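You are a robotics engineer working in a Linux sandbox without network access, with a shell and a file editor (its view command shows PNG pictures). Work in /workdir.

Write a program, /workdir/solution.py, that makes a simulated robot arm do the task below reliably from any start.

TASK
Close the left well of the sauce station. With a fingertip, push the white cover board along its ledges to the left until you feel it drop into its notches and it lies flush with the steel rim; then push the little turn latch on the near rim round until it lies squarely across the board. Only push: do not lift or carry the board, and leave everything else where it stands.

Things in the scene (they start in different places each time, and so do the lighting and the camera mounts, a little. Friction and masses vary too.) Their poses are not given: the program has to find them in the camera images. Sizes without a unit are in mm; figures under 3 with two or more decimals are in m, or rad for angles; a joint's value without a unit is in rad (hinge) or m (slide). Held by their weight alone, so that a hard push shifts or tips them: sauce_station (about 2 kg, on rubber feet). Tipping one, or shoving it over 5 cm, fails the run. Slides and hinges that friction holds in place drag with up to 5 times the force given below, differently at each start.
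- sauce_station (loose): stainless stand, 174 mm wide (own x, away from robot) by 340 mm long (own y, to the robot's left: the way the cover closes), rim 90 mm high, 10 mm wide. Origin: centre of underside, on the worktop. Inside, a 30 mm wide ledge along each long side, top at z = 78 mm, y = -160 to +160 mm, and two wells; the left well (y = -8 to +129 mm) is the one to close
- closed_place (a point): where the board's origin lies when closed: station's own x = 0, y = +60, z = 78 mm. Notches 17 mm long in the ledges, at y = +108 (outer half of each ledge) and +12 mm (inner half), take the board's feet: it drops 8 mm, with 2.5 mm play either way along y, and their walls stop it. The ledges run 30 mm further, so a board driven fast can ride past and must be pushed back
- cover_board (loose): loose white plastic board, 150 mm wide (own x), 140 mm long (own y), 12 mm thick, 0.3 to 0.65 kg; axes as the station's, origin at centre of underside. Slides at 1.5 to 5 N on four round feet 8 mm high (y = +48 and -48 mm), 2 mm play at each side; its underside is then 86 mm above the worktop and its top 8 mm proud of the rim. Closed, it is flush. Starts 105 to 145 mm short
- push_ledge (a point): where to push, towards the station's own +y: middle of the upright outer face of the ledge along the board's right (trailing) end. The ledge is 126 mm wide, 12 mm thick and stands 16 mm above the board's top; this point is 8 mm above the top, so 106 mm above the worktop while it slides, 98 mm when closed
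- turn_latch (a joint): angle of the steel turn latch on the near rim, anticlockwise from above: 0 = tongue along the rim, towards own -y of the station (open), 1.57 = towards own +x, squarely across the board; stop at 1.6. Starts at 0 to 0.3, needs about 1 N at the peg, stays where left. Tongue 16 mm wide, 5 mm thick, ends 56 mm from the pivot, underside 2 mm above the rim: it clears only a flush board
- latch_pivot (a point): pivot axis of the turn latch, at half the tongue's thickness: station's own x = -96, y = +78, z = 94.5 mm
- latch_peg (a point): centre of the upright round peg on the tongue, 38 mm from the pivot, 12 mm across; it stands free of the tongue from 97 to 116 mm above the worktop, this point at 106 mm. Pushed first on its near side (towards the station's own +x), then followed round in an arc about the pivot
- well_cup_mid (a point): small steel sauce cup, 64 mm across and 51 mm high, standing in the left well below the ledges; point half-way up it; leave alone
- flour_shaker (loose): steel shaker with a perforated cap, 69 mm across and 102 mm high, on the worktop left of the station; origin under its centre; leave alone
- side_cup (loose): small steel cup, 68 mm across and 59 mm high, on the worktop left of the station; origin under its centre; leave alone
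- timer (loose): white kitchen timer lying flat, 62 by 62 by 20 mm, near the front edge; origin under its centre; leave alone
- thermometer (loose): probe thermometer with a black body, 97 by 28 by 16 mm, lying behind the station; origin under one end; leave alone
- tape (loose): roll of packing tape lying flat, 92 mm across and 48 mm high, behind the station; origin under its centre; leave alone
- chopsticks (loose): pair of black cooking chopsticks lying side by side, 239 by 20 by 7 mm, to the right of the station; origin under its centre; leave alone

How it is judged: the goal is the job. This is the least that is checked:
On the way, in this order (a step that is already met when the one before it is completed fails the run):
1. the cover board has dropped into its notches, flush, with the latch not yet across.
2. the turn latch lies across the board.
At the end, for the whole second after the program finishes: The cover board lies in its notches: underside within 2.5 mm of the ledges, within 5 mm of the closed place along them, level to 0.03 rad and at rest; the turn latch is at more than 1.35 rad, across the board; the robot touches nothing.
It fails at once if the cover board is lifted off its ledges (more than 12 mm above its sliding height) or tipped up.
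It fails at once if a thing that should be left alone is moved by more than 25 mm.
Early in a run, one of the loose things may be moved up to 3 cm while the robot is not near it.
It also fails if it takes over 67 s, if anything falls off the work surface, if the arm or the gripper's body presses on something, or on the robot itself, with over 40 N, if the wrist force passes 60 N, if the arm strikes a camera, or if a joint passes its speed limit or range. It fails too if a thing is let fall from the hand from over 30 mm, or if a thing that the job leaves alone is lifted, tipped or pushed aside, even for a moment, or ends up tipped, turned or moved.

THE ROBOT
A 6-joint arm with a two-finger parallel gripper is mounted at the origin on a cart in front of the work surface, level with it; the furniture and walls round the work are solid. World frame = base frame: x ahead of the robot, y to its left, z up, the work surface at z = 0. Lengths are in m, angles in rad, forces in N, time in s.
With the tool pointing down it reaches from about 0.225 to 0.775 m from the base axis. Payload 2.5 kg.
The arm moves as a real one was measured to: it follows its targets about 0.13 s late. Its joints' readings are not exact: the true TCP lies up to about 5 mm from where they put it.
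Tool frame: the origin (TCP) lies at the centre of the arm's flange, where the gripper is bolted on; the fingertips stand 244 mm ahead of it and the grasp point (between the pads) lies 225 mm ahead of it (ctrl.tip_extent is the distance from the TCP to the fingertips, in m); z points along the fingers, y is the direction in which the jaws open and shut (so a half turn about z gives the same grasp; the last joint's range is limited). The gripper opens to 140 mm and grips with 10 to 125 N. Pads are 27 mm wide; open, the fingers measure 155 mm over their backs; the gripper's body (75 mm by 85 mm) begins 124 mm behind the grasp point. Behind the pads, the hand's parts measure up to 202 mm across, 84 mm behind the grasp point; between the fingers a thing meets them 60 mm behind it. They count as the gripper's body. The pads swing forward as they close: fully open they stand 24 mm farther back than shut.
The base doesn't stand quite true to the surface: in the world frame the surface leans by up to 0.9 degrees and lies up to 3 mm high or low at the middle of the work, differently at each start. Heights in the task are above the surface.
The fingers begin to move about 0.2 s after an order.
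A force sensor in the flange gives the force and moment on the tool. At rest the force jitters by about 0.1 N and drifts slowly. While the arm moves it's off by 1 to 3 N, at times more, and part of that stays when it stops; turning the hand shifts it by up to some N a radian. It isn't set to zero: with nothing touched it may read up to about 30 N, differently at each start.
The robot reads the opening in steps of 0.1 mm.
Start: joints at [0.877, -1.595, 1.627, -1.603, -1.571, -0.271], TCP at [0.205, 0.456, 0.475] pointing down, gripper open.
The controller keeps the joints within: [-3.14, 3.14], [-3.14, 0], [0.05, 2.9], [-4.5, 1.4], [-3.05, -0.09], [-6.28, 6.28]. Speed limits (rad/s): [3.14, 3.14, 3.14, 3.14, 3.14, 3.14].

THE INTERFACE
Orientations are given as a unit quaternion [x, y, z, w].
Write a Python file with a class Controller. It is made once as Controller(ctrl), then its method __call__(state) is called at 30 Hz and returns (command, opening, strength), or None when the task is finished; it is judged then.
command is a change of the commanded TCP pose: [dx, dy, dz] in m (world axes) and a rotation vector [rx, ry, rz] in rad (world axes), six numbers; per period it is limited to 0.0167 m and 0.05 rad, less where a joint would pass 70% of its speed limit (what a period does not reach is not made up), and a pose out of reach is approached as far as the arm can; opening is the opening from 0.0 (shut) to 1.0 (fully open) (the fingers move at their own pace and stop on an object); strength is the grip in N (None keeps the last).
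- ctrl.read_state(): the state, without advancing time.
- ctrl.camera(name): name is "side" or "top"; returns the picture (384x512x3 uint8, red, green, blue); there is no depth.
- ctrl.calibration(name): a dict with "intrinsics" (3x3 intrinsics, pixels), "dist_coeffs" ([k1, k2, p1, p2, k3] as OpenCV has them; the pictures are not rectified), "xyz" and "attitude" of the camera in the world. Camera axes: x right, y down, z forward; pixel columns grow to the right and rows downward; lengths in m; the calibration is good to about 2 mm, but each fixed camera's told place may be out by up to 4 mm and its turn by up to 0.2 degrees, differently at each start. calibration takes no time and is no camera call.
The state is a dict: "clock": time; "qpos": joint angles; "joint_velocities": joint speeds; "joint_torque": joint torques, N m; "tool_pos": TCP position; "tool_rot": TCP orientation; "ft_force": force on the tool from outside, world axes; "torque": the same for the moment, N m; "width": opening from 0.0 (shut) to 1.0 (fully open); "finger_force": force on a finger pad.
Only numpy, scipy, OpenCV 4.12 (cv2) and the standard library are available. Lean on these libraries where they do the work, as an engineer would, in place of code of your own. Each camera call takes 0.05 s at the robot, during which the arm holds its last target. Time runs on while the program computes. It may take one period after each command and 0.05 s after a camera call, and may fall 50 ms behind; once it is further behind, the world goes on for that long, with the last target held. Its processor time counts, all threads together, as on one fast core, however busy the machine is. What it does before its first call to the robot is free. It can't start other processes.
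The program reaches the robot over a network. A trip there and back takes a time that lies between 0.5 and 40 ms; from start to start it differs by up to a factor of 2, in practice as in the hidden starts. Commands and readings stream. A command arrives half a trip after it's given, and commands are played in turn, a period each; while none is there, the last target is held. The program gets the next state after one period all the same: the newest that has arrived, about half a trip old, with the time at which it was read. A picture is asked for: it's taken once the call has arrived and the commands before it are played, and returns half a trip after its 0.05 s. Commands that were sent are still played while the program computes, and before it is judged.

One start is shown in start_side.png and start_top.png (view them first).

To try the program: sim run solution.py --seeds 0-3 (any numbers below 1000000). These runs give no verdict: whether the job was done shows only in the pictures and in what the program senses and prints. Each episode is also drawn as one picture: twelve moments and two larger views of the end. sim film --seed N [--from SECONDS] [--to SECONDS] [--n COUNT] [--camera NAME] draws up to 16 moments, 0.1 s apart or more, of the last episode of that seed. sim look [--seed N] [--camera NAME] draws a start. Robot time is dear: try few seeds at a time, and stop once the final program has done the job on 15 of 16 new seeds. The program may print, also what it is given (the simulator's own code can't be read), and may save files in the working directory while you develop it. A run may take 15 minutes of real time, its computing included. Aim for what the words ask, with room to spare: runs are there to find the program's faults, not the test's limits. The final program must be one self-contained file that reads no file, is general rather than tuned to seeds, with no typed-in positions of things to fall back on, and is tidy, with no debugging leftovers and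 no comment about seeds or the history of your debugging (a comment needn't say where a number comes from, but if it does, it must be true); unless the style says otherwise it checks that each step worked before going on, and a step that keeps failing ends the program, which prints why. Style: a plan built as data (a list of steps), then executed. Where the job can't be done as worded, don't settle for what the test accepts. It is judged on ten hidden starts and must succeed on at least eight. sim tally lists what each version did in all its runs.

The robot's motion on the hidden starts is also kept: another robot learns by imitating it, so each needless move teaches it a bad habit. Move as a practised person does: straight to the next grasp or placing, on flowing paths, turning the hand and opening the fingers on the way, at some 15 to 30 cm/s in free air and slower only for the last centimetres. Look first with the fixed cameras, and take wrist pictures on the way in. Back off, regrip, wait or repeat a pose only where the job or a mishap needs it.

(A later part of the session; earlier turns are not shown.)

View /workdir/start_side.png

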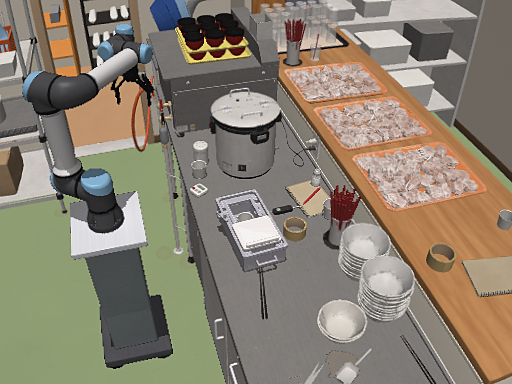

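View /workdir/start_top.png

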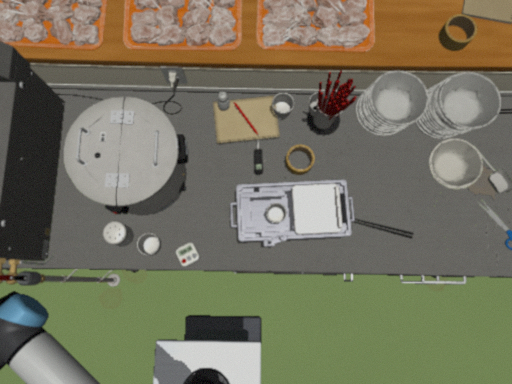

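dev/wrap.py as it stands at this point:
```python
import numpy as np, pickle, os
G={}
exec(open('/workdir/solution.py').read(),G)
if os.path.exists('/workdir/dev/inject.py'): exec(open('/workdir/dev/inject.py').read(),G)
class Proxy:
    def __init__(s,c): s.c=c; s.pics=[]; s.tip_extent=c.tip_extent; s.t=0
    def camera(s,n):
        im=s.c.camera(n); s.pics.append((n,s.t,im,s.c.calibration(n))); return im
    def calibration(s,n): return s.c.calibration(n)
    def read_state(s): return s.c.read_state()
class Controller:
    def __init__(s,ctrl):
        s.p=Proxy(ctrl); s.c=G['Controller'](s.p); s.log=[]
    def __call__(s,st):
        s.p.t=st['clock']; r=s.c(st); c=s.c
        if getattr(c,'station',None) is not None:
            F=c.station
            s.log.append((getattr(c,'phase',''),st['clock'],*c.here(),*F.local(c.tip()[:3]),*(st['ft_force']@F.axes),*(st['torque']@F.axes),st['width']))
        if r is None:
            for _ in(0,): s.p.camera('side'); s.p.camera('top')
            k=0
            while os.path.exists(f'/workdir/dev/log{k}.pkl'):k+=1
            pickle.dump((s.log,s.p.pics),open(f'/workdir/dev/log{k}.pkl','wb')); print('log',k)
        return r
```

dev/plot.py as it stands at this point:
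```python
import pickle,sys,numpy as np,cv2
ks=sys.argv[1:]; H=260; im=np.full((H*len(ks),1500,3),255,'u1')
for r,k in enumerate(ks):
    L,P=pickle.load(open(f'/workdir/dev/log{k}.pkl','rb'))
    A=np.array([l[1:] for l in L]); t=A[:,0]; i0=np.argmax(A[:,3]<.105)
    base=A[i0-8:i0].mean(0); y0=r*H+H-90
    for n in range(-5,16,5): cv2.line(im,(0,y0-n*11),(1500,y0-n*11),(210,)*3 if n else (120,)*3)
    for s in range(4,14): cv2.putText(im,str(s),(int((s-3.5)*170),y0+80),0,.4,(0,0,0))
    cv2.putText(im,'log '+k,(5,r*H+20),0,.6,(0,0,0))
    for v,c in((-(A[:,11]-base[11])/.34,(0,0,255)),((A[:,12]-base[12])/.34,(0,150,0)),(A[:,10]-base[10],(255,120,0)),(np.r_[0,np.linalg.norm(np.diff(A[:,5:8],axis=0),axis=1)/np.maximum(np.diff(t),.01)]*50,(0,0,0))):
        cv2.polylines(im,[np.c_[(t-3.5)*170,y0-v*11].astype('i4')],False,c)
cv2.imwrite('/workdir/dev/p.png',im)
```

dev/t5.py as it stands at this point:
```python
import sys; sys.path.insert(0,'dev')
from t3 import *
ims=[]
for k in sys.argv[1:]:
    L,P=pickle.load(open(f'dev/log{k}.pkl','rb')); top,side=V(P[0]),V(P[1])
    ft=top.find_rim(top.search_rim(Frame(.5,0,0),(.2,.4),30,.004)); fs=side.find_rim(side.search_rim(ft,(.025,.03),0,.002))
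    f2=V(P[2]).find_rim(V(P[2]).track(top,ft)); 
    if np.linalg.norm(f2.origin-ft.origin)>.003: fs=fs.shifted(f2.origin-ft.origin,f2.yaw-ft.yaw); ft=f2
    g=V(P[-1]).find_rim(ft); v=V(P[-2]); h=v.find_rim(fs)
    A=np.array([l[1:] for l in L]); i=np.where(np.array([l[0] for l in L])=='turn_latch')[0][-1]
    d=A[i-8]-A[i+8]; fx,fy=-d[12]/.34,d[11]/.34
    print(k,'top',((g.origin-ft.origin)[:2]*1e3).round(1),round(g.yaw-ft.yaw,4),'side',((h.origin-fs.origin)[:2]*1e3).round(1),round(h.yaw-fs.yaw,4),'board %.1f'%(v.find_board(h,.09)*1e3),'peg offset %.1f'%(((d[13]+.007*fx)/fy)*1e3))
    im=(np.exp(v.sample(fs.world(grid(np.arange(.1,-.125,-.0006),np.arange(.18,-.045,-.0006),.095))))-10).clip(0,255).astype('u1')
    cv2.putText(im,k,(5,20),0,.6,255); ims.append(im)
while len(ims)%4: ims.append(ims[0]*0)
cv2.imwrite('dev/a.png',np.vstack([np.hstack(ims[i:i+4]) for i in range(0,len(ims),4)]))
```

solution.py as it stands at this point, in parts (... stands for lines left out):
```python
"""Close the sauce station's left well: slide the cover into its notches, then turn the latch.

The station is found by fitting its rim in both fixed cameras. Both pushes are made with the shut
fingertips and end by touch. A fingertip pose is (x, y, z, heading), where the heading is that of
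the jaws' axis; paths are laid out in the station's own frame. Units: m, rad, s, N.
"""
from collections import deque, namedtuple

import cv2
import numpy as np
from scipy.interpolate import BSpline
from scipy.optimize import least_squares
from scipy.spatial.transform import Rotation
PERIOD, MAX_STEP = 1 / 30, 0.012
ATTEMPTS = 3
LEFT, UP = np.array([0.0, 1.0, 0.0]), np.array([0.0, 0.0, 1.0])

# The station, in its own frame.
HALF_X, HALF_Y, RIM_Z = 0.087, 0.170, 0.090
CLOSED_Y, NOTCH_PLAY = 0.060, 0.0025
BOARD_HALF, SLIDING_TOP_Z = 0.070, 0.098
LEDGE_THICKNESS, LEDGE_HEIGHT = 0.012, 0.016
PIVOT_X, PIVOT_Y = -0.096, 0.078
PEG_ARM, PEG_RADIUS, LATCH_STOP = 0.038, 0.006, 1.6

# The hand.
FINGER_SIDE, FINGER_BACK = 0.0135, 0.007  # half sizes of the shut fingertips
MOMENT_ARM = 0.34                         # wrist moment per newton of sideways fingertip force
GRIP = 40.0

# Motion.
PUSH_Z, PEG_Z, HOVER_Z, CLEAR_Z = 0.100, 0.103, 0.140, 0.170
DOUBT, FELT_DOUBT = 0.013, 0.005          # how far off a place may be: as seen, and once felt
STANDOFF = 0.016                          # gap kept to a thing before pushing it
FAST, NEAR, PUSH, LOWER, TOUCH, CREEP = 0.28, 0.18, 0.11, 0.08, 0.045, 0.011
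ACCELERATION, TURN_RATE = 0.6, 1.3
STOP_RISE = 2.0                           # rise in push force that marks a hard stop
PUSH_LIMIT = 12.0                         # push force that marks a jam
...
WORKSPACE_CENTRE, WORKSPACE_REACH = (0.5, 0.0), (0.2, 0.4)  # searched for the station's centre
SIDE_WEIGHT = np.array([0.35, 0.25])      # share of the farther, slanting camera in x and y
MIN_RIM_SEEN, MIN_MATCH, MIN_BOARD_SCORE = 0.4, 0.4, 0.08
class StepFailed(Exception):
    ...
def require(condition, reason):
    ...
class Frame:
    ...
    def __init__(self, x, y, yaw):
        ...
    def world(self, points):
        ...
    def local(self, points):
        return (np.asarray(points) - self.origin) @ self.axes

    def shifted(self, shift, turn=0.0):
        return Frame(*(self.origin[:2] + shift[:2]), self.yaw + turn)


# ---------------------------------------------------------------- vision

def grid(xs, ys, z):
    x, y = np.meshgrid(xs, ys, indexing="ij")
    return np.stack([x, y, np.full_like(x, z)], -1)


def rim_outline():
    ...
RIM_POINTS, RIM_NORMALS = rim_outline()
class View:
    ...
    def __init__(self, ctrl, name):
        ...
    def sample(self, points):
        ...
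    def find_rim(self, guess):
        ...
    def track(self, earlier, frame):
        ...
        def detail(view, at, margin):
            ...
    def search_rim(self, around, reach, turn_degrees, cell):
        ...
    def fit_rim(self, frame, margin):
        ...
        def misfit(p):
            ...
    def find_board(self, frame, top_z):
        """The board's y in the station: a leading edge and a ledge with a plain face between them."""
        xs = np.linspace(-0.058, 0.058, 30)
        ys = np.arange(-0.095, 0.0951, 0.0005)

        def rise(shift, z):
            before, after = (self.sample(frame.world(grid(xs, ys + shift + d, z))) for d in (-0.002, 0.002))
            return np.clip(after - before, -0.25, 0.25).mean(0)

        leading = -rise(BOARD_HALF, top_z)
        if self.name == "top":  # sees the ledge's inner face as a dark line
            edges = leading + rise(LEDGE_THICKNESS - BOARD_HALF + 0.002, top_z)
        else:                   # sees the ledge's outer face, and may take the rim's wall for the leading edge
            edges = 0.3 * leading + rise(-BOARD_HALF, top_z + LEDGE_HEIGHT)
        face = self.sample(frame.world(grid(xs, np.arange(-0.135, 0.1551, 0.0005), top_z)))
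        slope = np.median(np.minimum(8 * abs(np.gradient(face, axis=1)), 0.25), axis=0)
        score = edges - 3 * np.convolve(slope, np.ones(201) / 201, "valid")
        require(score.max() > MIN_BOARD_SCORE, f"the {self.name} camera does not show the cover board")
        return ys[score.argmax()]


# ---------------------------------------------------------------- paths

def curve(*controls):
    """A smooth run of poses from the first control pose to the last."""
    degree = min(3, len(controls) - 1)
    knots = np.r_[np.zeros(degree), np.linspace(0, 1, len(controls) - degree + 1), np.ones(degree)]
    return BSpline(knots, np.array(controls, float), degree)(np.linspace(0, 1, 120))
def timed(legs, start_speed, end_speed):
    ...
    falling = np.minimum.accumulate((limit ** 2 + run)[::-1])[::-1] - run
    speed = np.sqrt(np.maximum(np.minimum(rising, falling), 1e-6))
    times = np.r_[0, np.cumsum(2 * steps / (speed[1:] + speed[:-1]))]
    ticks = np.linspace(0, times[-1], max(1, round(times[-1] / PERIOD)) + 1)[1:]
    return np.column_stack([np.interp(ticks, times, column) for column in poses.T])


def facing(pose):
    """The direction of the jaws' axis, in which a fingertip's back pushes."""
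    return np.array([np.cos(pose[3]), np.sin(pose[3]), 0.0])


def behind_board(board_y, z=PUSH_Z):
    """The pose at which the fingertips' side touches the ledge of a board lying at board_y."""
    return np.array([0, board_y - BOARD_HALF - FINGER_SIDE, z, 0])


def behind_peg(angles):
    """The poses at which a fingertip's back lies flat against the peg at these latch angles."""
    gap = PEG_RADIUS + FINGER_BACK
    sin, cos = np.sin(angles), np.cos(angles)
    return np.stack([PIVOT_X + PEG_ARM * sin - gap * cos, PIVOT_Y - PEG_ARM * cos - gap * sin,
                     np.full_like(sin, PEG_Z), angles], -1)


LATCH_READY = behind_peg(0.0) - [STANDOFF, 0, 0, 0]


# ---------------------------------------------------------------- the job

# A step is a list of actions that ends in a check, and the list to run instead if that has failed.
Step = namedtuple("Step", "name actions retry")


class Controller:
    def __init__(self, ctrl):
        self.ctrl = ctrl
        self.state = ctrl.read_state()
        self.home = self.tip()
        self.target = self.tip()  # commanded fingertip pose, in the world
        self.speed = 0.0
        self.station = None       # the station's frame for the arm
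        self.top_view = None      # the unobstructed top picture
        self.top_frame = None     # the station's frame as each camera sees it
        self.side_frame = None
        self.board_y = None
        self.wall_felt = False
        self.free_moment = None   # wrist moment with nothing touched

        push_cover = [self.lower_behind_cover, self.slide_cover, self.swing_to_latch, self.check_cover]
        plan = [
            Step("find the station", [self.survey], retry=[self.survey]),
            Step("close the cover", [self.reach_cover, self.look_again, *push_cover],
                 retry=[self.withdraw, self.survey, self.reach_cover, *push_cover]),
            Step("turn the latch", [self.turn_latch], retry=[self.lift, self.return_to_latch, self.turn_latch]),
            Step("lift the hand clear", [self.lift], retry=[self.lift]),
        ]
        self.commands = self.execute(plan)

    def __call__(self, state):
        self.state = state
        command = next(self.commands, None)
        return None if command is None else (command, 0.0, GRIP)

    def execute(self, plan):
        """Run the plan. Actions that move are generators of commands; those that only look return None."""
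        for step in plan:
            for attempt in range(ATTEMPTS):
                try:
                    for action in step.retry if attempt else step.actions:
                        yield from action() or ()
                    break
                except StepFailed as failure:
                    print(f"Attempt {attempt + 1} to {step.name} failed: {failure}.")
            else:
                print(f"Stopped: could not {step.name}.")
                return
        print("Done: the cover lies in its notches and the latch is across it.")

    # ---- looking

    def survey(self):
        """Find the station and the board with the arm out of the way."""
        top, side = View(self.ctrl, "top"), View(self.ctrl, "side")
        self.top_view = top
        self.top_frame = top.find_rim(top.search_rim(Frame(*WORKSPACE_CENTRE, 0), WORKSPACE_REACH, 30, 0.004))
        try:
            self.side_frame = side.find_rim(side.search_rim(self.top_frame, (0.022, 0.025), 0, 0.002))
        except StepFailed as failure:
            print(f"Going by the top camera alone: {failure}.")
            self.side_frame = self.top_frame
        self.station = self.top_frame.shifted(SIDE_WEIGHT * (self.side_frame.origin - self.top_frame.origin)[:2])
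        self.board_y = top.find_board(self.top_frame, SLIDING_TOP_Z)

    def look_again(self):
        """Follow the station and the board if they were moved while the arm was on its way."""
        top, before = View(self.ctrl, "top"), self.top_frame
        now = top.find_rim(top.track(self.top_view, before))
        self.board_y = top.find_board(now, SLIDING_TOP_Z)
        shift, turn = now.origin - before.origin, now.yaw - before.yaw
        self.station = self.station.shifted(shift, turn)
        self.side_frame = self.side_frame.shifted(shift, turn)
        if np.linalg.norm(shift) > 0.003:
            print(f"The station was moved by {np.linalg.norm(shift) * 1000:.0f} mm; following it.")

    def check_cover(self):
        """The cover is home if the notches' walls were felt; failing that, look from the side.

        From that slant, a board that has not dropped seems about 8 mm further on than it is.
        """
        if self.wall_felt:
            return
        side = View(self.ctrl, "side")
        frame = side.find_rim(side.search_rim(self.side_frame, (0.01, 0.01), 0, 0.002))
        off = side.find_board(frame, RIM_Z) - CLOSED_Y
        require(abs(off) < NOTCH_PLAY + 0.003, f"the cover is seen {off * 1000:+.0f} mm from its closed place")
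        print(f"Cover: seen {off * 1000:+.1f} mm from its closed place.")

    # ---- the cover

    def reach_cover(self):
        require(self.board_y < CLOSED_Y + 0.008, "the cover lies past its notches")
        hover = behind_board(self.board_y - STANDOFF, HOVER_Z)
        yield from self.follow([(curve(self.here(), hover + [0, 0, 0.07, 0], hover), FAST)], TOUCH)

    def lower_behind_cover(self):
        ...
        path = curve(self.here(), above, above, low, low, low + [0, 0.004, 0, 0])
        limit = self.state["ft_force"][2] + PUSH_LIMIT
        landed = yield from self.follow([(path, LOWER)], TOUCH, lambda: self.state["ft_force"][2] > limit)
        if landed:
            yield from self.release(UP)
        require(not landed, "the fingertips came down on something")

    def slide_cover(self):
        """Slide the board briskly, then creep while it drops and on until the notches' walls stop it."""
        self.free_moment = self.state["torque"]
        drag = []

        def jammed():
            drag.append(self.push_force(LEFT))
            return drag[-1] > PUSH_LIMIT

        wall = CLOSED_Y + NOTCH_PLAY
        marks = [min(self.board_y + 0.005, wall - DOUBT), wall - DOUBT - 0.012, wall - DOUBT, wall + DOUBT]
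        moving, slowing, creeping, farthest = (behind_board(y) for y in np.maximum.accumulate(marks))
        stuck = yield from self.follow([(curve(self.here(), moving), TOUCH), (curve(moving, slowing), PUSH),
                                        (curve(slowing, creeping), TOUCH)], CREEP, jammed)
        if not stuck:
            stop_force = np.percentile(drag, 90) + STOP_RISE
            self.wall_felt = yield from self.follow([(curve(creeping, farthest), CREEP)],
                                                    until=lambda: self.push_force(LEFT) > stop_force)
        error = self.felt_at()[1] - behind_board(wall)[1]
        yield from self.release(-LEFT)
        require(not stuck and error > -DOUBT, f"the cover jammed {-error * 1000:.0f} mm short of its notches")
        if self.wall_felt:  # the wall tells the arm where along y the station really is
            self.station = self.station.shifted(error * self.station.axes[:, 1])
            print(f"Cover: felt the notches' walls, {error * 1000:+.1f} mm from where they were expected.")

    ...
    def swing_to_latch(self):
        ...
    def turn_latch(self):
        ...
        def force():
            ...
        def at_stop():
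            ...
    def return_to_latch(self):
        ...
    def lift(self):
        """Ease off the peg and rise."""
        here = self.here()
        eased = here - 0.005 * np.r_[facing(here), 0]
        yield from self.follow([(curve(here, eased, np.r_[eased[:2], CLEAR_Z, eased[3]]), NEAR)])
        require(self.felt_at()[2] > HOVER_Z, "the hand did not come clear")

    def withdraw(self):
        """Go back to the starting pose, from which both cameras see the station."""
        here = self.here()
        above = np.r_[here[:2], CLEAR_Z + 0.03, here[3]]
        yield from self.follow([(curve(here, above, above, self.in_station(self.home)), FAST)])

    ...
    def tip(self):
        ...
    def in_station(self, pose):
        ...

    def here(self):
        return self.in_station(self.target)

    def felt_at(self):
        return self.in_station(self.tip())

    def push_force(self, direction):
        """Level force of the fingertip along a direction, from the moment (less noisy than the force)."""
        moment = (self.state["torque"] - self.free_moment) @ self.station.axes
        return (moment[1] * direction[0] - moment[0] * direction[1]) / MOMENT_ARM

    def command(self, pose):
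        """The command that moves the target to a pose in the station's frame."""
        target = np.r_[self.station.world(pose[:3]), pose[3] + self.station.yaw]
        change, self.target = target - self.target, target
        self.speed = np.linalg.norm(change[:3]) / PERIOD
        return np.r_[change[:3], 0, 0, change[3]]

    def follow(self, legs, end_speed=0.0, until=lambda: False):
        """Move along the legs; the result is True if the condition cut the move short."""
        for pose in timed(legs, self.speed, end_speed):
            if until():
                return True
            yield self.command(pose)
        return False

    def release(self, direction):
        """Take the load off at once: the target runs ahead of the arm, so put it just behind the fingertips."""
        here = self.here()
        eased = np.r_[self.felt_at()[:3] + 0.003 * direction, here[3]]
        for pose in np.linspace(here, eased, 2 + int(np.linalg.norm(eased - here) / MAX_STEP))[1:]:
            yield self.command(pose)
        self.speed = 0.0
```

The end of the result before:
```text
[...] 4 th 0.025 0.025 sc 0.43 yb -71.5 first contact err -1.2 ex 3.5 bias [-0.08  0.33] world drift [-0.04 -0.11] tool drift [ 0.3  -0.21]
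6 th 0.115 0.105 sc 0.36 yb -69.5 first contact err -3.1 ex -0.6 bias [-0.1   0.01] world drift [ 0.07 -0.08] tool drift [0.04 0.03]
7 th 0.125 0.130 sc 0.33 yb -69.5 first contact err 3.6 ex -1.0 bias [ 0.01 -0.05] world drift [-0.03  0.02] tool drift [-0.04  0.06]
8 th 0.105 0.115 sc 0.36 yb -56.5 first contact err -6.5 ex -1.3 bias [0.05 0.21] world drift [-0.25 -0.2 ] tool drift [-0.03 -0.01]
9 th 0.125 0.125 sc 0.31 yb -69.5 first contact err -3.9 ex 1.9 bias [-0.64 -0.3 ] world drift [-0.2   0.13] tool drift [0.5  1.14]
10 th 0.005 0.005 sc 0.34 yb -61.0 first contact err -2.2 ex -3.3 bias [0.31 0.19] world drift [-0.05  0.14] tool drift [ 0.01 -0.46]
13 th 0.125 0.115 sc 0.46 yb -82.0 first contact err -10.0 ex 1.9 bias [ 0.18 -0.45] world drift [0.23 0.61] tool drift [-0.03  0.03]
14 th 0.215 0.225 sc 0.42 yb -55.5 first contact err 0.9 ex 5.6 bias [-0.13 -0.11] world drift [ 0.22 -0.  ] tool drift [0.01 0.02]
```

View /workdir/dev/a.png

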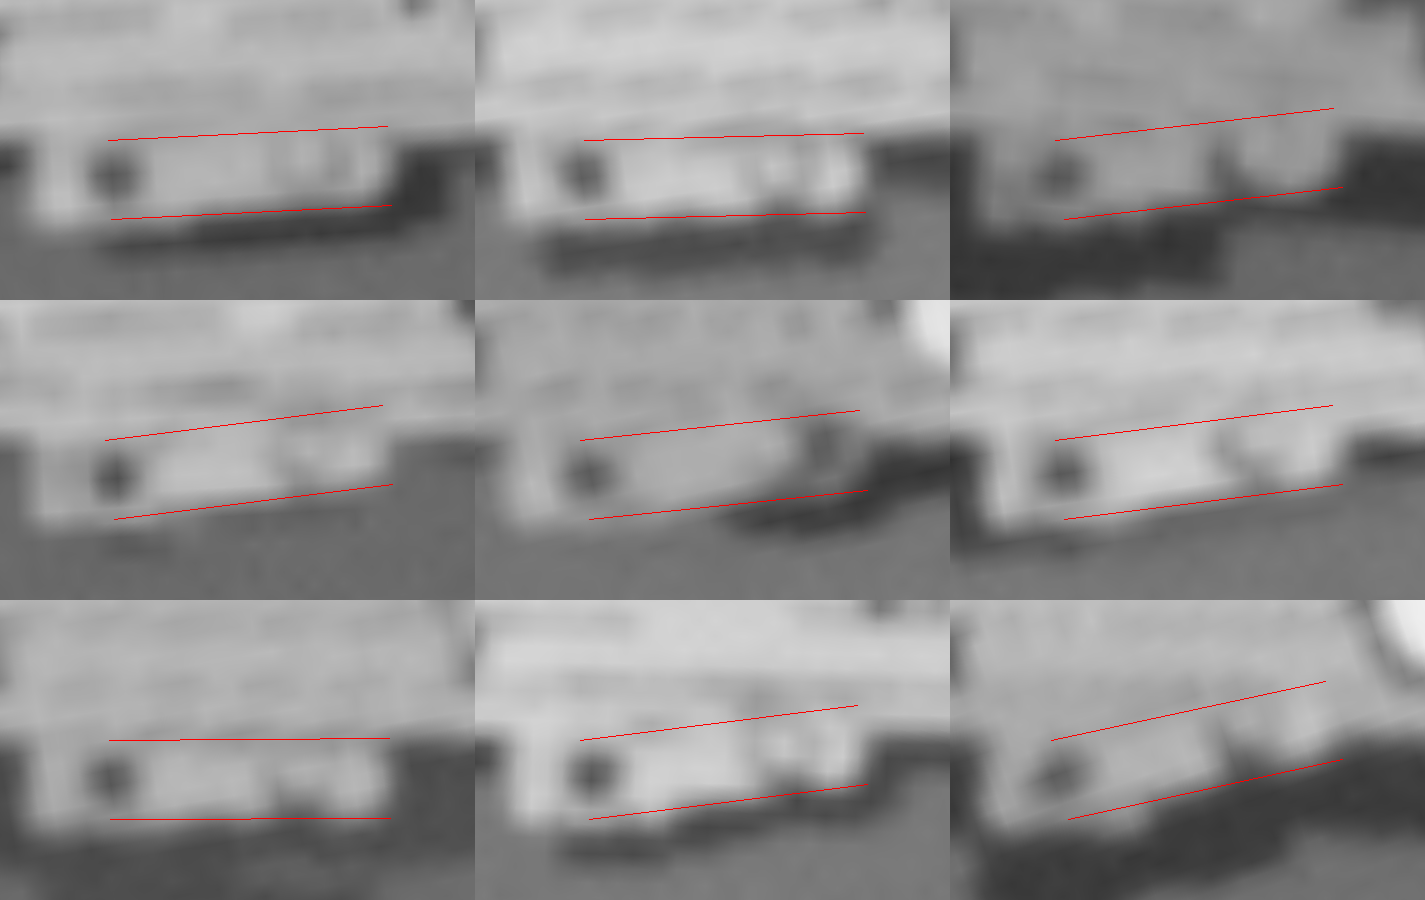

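```bash
cd /workdir; cp solution.py dev/v3.py; cat > dev/edit4.py <<'E'
s=open('solution.py').read()
def cut(a,b,new):
    global s
    i=s.index(a); j=s.index(b,i) if b else len(s); s=s[:i]+new+s[j:]
def rep(a,b):
    global s
    assert s.count(a)==1,a; s=s.replace(a,b)
rep('''The station is found by fitting its rim in both fixed cameras. Both pushes are made with the shut
fingertips and end by touch. A fingertip pose is (x, y, z, heading), where the heading is that of
the jaws' axis; paths are laid out in the station's own frame. Units: m, rad, s, N.''',
'''The station is found by fitting its rim in both fixed cameras, and placed more exactly by touch:
along y on the cover, along x on the latch's peg. Both pushes are made with the shut fingertips.
A fingertip pose is (x, y, z, heading), where the heading is that of the jaws' axis; paths are laid
out in the station's own frame. Units: m, rad, s, N.''')
rep('PEG_ARM, PEG_RADIUS, LATCH_STOP = 0.038, 0.006, 1.6\n','PEG_ARM, PEG_RADIUS, LATCH_STOP = 0.038, 0.006, 1.6\nTONGUE_HALF, TONGUE_TOP_Z = 0.008, 0.097\n')
cut('# Motion.','# Vision.','''# Motion.
PUSH_Z, PEG_Z, HOVER_Z, CLEAR_Z = 0.100, 0.104, 0.140, 0.170
STANDOFF = 0.020                          # gap kept to a thing before pushing it
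FAST, NEAR, PUSH, LOWER, TOUCH, GENTLE, CREEP = 0.28, 0.18, 0.11, 0.08, 0.045, 0.032, 0.009
ACCELERATION, TURN_RATE = 0.6, 1.3
PEG_LEAD = 0.1                            # the hand meets the peg this much ahead of the latch's angle
PEG_SINK = 0.002                          # sinking as the latch turns keeps friction from lifting the station
GIVE = 0.0008                             # m/s of giving way per newton along the latch's tongue

# Touch.
SEEN_DOUBT, TOUCHED_DOUBT = 0.015, 0.005  # how far off a place may be: as seen, and once touched
TOUCH_RISE, STOP_RISE = 0.55, 1.6         # rises in push force that mark a first touch and a hard stop
PUSH_LIMIT = 12.0                         # push force that marks a jam

''')
rep('''        return ys[score.argmax()]

''','''        return ys[score.argmax()]

    def find_open_latch(self, frame):
        """The angle of the open latch, from its tongue's near edge against the darker worktop."""
        angles, along = np.meshgrid(np.arange(-0.05, 0.4, 0.005), np.arange(0.024, 0.049, 0.002), indexing="ij")
        inside, outside = (self.sample(frame.world(on_latch(angles, along, TONGUE_HALF + d, TONGUE_TOP_Z)))
                           for d in (-0.002, 0.002))
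        return angles[(inside - outside).mean(1).argmax(), 0]

''')
rep('''# ---------------------------------------------------------------- vision
''','''def on_latch(angle, along, behind, z):
    """Points that turn with the latch, given along its tongue and behind its centre line."""
    sin, cos = np.sin(angle), np.cos(angle)
    return np.stack([PIVOT_X + along * sin - behind * cos, PIVOT_Y - along * cos - behind * sin,
                     np.full_like(sin, z)], -1)


# ---------------------------------------------------------------- vision
''')
cut('def behind_peg(','# ---------------------------------------------------------------- the job','''def behind_peg(angle, gap=0.0):
    """The pose at which a fingertip's back faces the peg across a gap, with the latch at this angle."""
    pose = np.r_[on_latch(angle, PEG_ARM, 0, PEG_Z), angle + PEG_LEAD]
    pose[:3] -= (PEG_RADIUS + FINGER_BACK + gap) * facing(pose)
    return pose


def round_pivot(pose, turns):
    """A pose carried round the latch's pivot by each of the turns."""
    pivot = np.array([PIVOT_X, PIVOT_Y, 0])
    return np.column_stack([pivot + Rotation.from_euler("z", turns).apply(pose[:3] - pivot), pose[3] + turns])


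''')
cut('        self.wall_felt = False\n','        self.commands =','''        self.latch_angle = None
        self.wall_felt = False    # whether the cover was felt against its notches' walls
        self.peg_found = False    # whether the station has been placed along x by touch
        self.stop_felt = False    # whether the latch was felt against its stop
        self.moments = deque([self.state["torque"]], maxlen=4)  # the latest wrist moments
        self.free_moment = None   # wrist moment just before the latest touch
        self.last_moment = None   # wrist moment at the end of the latch's turn

        push_cover = [self.lower_behind_cover, self.touch_cover, self.slide_cover, self.swing_to_latch,
                      self.check_cover]
        push_latch = [self.touch_peg, self.turn_latch, self.lift, self.check_latch]
        plan = [
            Step("find the station", [self.survey], retry=[self.survey]),
            Step("close the cover", [self.reach_cover, self.look_again, *push_cover],
                 retry=[self.withdraw, self.survey, self.reach_cover, *push_cover]),
            Step("turn the latch", push_latch, retry=[self.return_to_latch, *push_latch]),
        ]
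''')
rep('''        self.state = state
        command =''','''        self.state = state
        self.moments.append(state["torque"])
        command =''')
rep('''        self.board_y = top.find_board(self.top_frame, SLIDING_TOP_Z)
''','''        self.board_y = top.find_board(self.top_frame, SLIDING_TOP_Z)
        self.latch_angle = top.find_open_latch(self.top_frame)
''')
cut('        top, before = View(self.ctrl, "top"), self.top_frame','    def check_cover','''        top = View(self.ctrl, "top")
        now = top.find_rim(top.track(self.top_view, self.top_frame))
        board_y = top.find_board(now, SLIDING_TOP_Z)
        if abs(board_y - self.board_y) > 0.005:  # otherwise the unobstructed picture is the better one
            self.board_y = board_y
        self.follow_station(now)

    def follow_station(self, now):
        """Move every frame along with the top camera's; the result is how far the station went."""
        shift, turn = now.origin - self.top_frame.origin, now.yaw - self.top_frame.yaw
        self.top_frame = now
        self.station = self.station.shifted(shift, turn)
        self.side_frame = self.side_frame.shifted(shift, turn)
        distance = np.linalg.norm(shift)
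        if distance > 0.003:
            print(f"The station has moved by {distance * 1000:.0f} mm; following it.")
        return distance

''')
rep('''    # ---- the cover
''','''    def check_latch(self):
        """The latch is across if its stop was felt, or if the peg was pushed all the way and the station stayed."""
        if self.stop_felt:
            return
        pushed = self.push_force(facing(self.here()), self.last_moment - self.state["torque"])
        slid = self.follow_station(View(self.ctrl, "top").find_rim(self.top_frame))
        require(pushed > TOUCH_RISE, "the fingertips lost the peg")
        require(slid < 0.003, "the station slid while the latch was pushed")
        print("Latch: pushed all the way round, with the station still in place.")

    # ---- the cover
''')
cut('    def slide_cover','    def withdraw','''    def touch_cover(self):
        error = yield from self.touch(behind_board(self.board_y), LEFT, TOUCH, "cover")
        self.place_station(error * LEFT)

    def slide_cover(self):
        """Slide the board briskly, slow down for its drop, and creep on until the notches' walls stop it."""
        wall = behind_board(CLOSED_Y + NOTCH_PLAY)
        here, drag = self.here(), []

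        def short_of_wall(distance):
            return np.r_[0, max(wall[1] - distance, here[1]), wall[2:]]

        def jammed():
            drag.append(self.load(LEFT))
            return drag[-1] > PUSH_LIMIT

        def ended():
            self.wall_felt = self.load(LEFT) > stop_force
            return self.wall_felt or self.felt_at()[1] > wall[1] + 0.003

        slowing, creeping = short_of_wall(0.018), short_of_wall(TOUCHED_DOUBT + 0.002)
        stuck = yield from self.follow([(curve(here, slowing), PUSH), (curve(slowing, creeping), TOUCH)], CREEP, jammed)
        if not stuck:
            stop_force = np.percentile(drag, 90) + STOP_RISE
            yield from self.follow([(curve(creeping, wall + [0, 0.01, 0, 0]), CREEP)], until=ended)
        error = self.felt_at()[1] - wall[1]
        yield from self.release(-LEFT)
        require(not stuck and error > -0.008, f"the cover jammed {-error * 1000:.0f} mm short of its notches")
        if self.wall_felt:
            self.place_station(error * LEFT)
            print(f"Cover: felt the notches' walls, {error * 1000:+.1f} mm from where they were expected.")

    # ---- the latch

    def swing_to_latch(self):
        """Round the ledge's near end and the tongue's tip, to the near side of the peg."""
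        here = self.here()
        wide, ready = (behind_peg(self.latch_angle, STANDOFF + extra) for extra in (0.008, -0.002))
        path = curve(here, here - [0, 0.012, 0, 0], [-0.05, -0.038, 0.115, 0], [wide[0], -0.02, 0.115, wide[3]],
                     wide, ready)
        yield from self.follow([(path, NEAR)], GENTLE)

    def touch_peg(self):
        """The first touch places the pivot, the latch's angle being known; a later one gives the angle."""
        pose = behind_peg(self.latch_angle)
        error = yield from self.touch(pose, facing(pose), GENTLE, "latch's peg")
        if self.peg_found:
            self.latch_angle += error / PEG_ARM
        else:
            self.place_station([error / facing(pose)[0], 0, 0])
            self.peg_found = True

    def turn_latch(self):
        """Follow the peg round, turning the hand with it, and creep up to the latch's stop."""
        start = self.here()
        to_go = LATCH_STOP - self.latch_angle - (start - self.felt_at())[:3] @ facing(start) / PEG_ARM
        doubt, overrun = (0.003, 0.001) if self.wall_felt else (TOUCHED_DOUBT + 0.002, 0.003)
        slow_from = max(to_go - (doubt + 0.002) / PEG_ARM, 0.0)
        sweep = round_pivot(start, np.linspace(0, slow_from, 100))
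        creep = round_pivot(start, np.linspace(slow_from, to_go + (overrun + 0.004) / PEG_ARM, 30))
        sink = PEG_SINK * min(slow_from, 1.0)
        sweep[:, 2] -= np.linspace(0, sink, len(sweep))
        creep[:, 2] -= sink
        given = 0.0

        def past_stop():
            return (self.felt_at()[3] - start[3] - to_go) * PEG_ARM

        def give_way(pose):
            """Friction along the tongue turns nothing and only drags the station, so yield to it."""
            nonlocal given
            outwards = np.cross(facing(pose), UP)
            given -= GIVE * PERIOD * self.load(outwards)
            return pose + np.r_[given * outwards, 0]

        def ended():
            at = self.felt_at()
            if past_stop() > -doubt and self.rise(facing(at)) > STOP_RISE:
                self.stop_felt = True
            return self.stop_felt or past_stop() > overrun or self.load(facing(at)) > PUSH_LIMIT

        yield from self.follow([(sweep, TOUCH), (creep, CREEP)], until=ended, adjust=give_way)
        error, self.last_moment = past_stop(), self.state["torque"]
        self.latch_angle = LATCH_STOP + min(error, 0.0) / PEG_ARM
        yield from self.release(-facing(self.felt_at()))
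        require(error > -doubt, f"the latch jammed at about {self.latch_angle:.2f} rad")
        if self.stop_felt:
            print(f"Latch: felt its stop, {error * 1000:+.1f} mm from where it was expected.")

    def return_to_latch(self):
        here, ready = self.here(), behind_peg(self.latch_angle, STANDOFF)
        up, over = (np.r_[pose[:2], HOVER_Z, pose[3]] for pose in (here, ready))
        yield from self.follow([(curve(here, up, over, over, ready), LOWER)])

    # ---- getting clear

    def lift(self):
        """Ease off the peg and rise."""
        here = self.here()
        eased = here - 0.005 * np.r_[facing(here), 0]
        yield from self.follow([(curve(here, eased, np.r_[eased[:2], CLEAR_Z, eased[3]]), NEAR)])
        require(self.felt_at()[2] > HOVER_Z, "the hand did not come clear")

''')
cut('    def push_force','    def command','''    def place_station(self, error):
        """Correct the station's place by an error found by touch, given in its own axes."""
        self.station = self.station.shifted(self.station.axes @ error)

    def push_force(self, direction, moment):
        """Level fingertip force along a direction, from a change of wrist moment (less noisy than the force)."""
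        moment = moment @ self.station.axes
        return (moment[1] * direction[0] - moment[0] * direction[1]) / MOMENT_ARM

    def load(self, direction):
        return self.push_force(direction, self.moments[-1] - self.free_moment)

    def rise(self, direction):
        return self.push_force(direction, self.moments[-1] - self.moments[0])

''')
cut('    def follow(self','    def release','''    def follow(self, legs, end_speed=0.0, until=lambda: False, adjust=lambda pose: pose):
        """Move along the legs; the result is True if the condition cut the move short."""
        for pose in timed(legs, self.speed, end_speed):
            if until():
                return True
            yield self.command(adjust(pose))
        return False

    def touch(self, expected, direction, speed, name):
        """Advance until something is touched; the result is how far beyond the expected pose that was."""
        def beyond():
            return (self.felt_at() - expected)[:3] @ direction

        path = curve(self.here(), expected + np.r_[(SEEN_DOUBT + 0.008) * direction, 0])
        touched = yield from self.follow([(path, speed)],
                                         until=lambda: beyond() > -SEEN_DOUBT and self.rise(direction) > TOUCH_RISE)
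        require(touched, f"the {name} was not felt")
        self.free_moment = self.moments[0]
        return beyond()

''')
rep('''            Step("find the station", [self.survey], retry=[self.survey]),''','''            Step("find the station", [self.survey], retry=[self.survey]),''')
open('solution.py','w').write(s)
E
python3 dev/edit4.py; awk 'length>120' solution.py; sim run dev/wrap.py --seeds 104 | grep -v drawn; sim run dev/wrap.py --seeds 103 | grep -v drawn;  sim run dev/wrap.py --seeds 5 | grep -v drawn; python3 dev/plot.py 15 16 17
```

View /workdir/dev/p.png

```text
seed 104: ran (13.05 s, 0.15 s of it while the program computed)
  peaks (forces smoothed over 0.04 s; joint_speed as a share of its limit): {'wrist_N': 8.27, 'joint_speed': 0.36}
  printed:
    Cover: felt the notches' walls, -2.7 mm from where they were expected.
    Latch: felt its stop, +0.9 mm from where it was expected.
    Done: the cover lies in its notches and the latch is across it.
    log 15
1 run
seed 103: ran (13.29 s, 0.06 s of it while the program computed)
  peaks (forces smoothed over 0.04 s; joint_speed as a share of its limit): {'wrist_N': 6.48, 'joint_speed': 0.34}
  printed:
    Cover: felt the notches' walls, -1.0 mm from where they were expected.
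    Latch: felt its stop, +0.8 mm from where it was expected.
    Done: the cover lies in its notches and the latch is across it.
    log 16
1 run
seed 5: ran (13.27 s, 0.15 s of it while the program computed)
  peaks (forces smoothed over 0.04 s; joint_speed as a share of its limit): {'wrist_N': 8.07, 'joint_speed': 0.34}
  printed:
    Cover: felt the notches' walls, -1.8 mm from where they were expected.
    Latch: felt its stop, +0.8 mm from where it was expected.
    Done: the cover lies in its notches and the latch is across it.
    log 17
1 run
```

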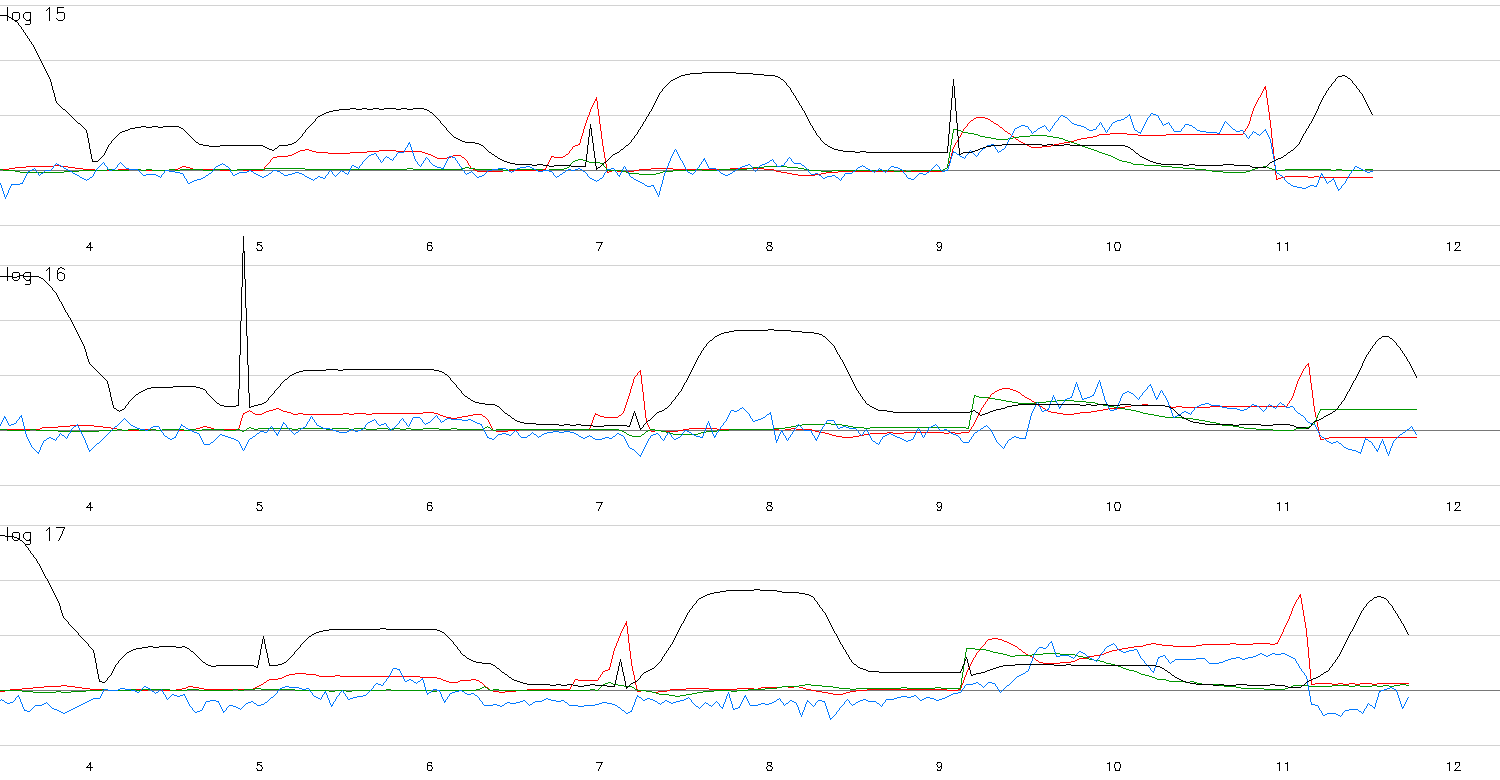

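```bash
cd /workdir; cat > dev/edit5.py <<'E'
s=open('solution.py').read()
def cut(a,b,new):
    global s
    i=s.index(a); j=s.index(b,i) if b else len(s); s=s[:i]+new+s[j:]
def rep(a,b):
    global s
    assert s.count(a)==1,a; s=s.replace(a,b)
rep('''PEG_SINK =''','''PEG_SLANT = -0.07                         # and from this direction, in which the peg's near side sets off
PEG_SINK =''')
cut('def behind_peg(','def round_pivot','''def behind_peg(angle, gap=0.0):
    """The pose that is a gap short of a fingertip's back touching the peg, with the latch at this angle."""
    centre = on_latch(angle, PEG_ARM, 0, PEG_Z)
    touching = centre - (PEG_RADIUS + FINGER_BACK) * towards(angle + PEG_LEAD)
    return np.r_[touching - gap * towards(angle + PEG_SLANT), angle + PEG_LEAD]


''')
cut('def facing(','def behind_board','''def towards(heading):
    return np.array([np.cos(heading), np.sin(heading), 0.0])


def facing(pose):
    """The direction of the jaws' axis, in which a fingertip's back pushes."""
    return towards(pose[3])


''')
rep('''        error = yield from self.touch(behind_board(self.board_y), LEFT, TOUCH, "cover")
        self.place_station(error * LEFT)''','''        offset = yield from self.touch(behind_board(self.board_y), LEFT, TOUCH, "cover")
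        self.place_station(offset[1] * LEFT)''')
rep('''        error = yield from self.touch(pose, facing(pose), GENTLE, "latch's peg")
''','''        offset = yield from self.touch(pose, towards(self.latch_angle + PEG_SLANT), GENTLE, "latch's peg")
        error = offset @ facing(pose)
''')
cut('        """Advance until something','    def release','''        """Advance until something is touched; the result is the offset of that place from the expected one."""
        def offset():
            return (self.felt_at() - expected)[:3]

        def touching():
            return offset() @ direction > -SEEN_DOUBT and self.rise(direction) > TOUCH_RISE

        path = curve(self.here(), expected + np.r_[(SEEN_DOUBT + 0.008) * direction, 0])
        touched = yield from self.follow([(path, speed)], until=touching)
        require(touched, f"the {name} was not felt")
        self.free_moment = self.moments[0]
        return offset()

''')
rep('(0.003, 0.001) if self.wall_felt else (TOUCHED_DOUBT + 0.002, 0.003)','(0.002, 0.0025) if self.wall_felt else (TOUCHED_DOUBT + 0.001, 0.004)')
rep('''        stuck = yield from self.follow([(curve(here, slowing), PUSH), (curve(slowing, creeping), TOUCH)], CREEP, jammed)
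''','''        legs = [(curve(here, slowing), PUSH), (curve(slowing, creeping), TOUCH)]
        stuck = yield from self.follow(legs, CREEP, jammed)
''')
open('solution.py','w').write(s)
E
python3 dev/edit5.py; sed -i "/i=np.where/d; /d=A\[i-8\]/d; s/,'peg offset %.1f'%(((d\[13\]+.007\*fx)\/fy)\*1e3))/)/" dev/t5.py
sim run dev/wrap.py --seeds 104 | grep -v drawn; sim run dev/wrap.py --seeds 108-110 | grep -v drawn; python3 dev/plot.py 18 19 20 21; python3 dev/t5.py 15 16 17 18 19 20 21
```

View /workdir/dev/p.png

View /workdir/dev/a.png

```text
seed 104: ran (13.05 s, 0.15 s of it while the program computed)
  peaks (forces smoothed over 0.04 s; joint_speed as a share of its limit): {'wrist_N': 8.32, 'joint_speed': 0.34}
  printed:
    Cover: felt the notches' walls, -2.7 mm from where they were expected.
    Latch: felt its stop, +0.9 mm from where it was expected.
    Done: the cover lies in its notches and the latch is across it.
    log 18
1 run
seed 108: ran (13.54 s, 0.19 s of it while the program computed)
  peaks (forces smoothed over 0.04 s; joint_speed as a share of its limit): {'wrist_N': 7.02, 'joint_speed': 0.33}
  printed:
    Cover: felt the notches' walls, -1.0 mm from where they were expected.
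    Latch: felt its stop, +0.7 mm from where it was expected.
    Done: the cover lies in its notches and the latch is across it.
    log 20
seed 109: ran (13.31 s, 0.17 s of it while the program computed)
  peaks (forces smoothed over 0.04 s; joint_speed as a share of its limit): {'wrist_N': 7.53, 'joint_speed': 0.33}
  printed:
    Cover: felt the notches' walls, -1.9 mm from where they were expected.
    Latch: felt its stop, +1.4 mm from where it was expected.
    Done: the cover lies in its notches and the latch is across it.
    log 19
seed 110: ran (13.51 s, 0.17 s of it while the program computed)
  peaks (forces smoothed over 0.04 s; joint_speed as a share of its limit): {'wrist_N': 6.24, 'joint_speed': 0.33}
  printed:
    Cover: felt the notches' walls, -1.0 mm from where they were expected.
    Latch: felt its stop, +0.2 mm from where it was expected.
    Done: the cover lies in its notches and the latch is across it.
    log 21
3 run
15 top [-0.2  0.2] -0.0001 side [0.  0.1] -0.0006 board 61.5
16 top [0. 0.] -0.0003 side [-0.2 -0.1] 0.0014 board 62.0
17 top [-0.1  0. ] 0.0001 side [-0.1 -1.5] -0.0024 board 63.5
18 top [-0.1  0.1] 0.0001 side [0. 0.] -0.0003 board 61.5
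19 top [-0.2  0. ] 0.0019 side [ 0.2 -0. ] -0.0026 board 61.0
20 top [0.  0.1] 0.0002 side [-0.1 -0.6] -0.0007 board 62.0
21 top [0.3 0.1] -0.002 side [0.1 0. ] 0.0009 board 63.5
```

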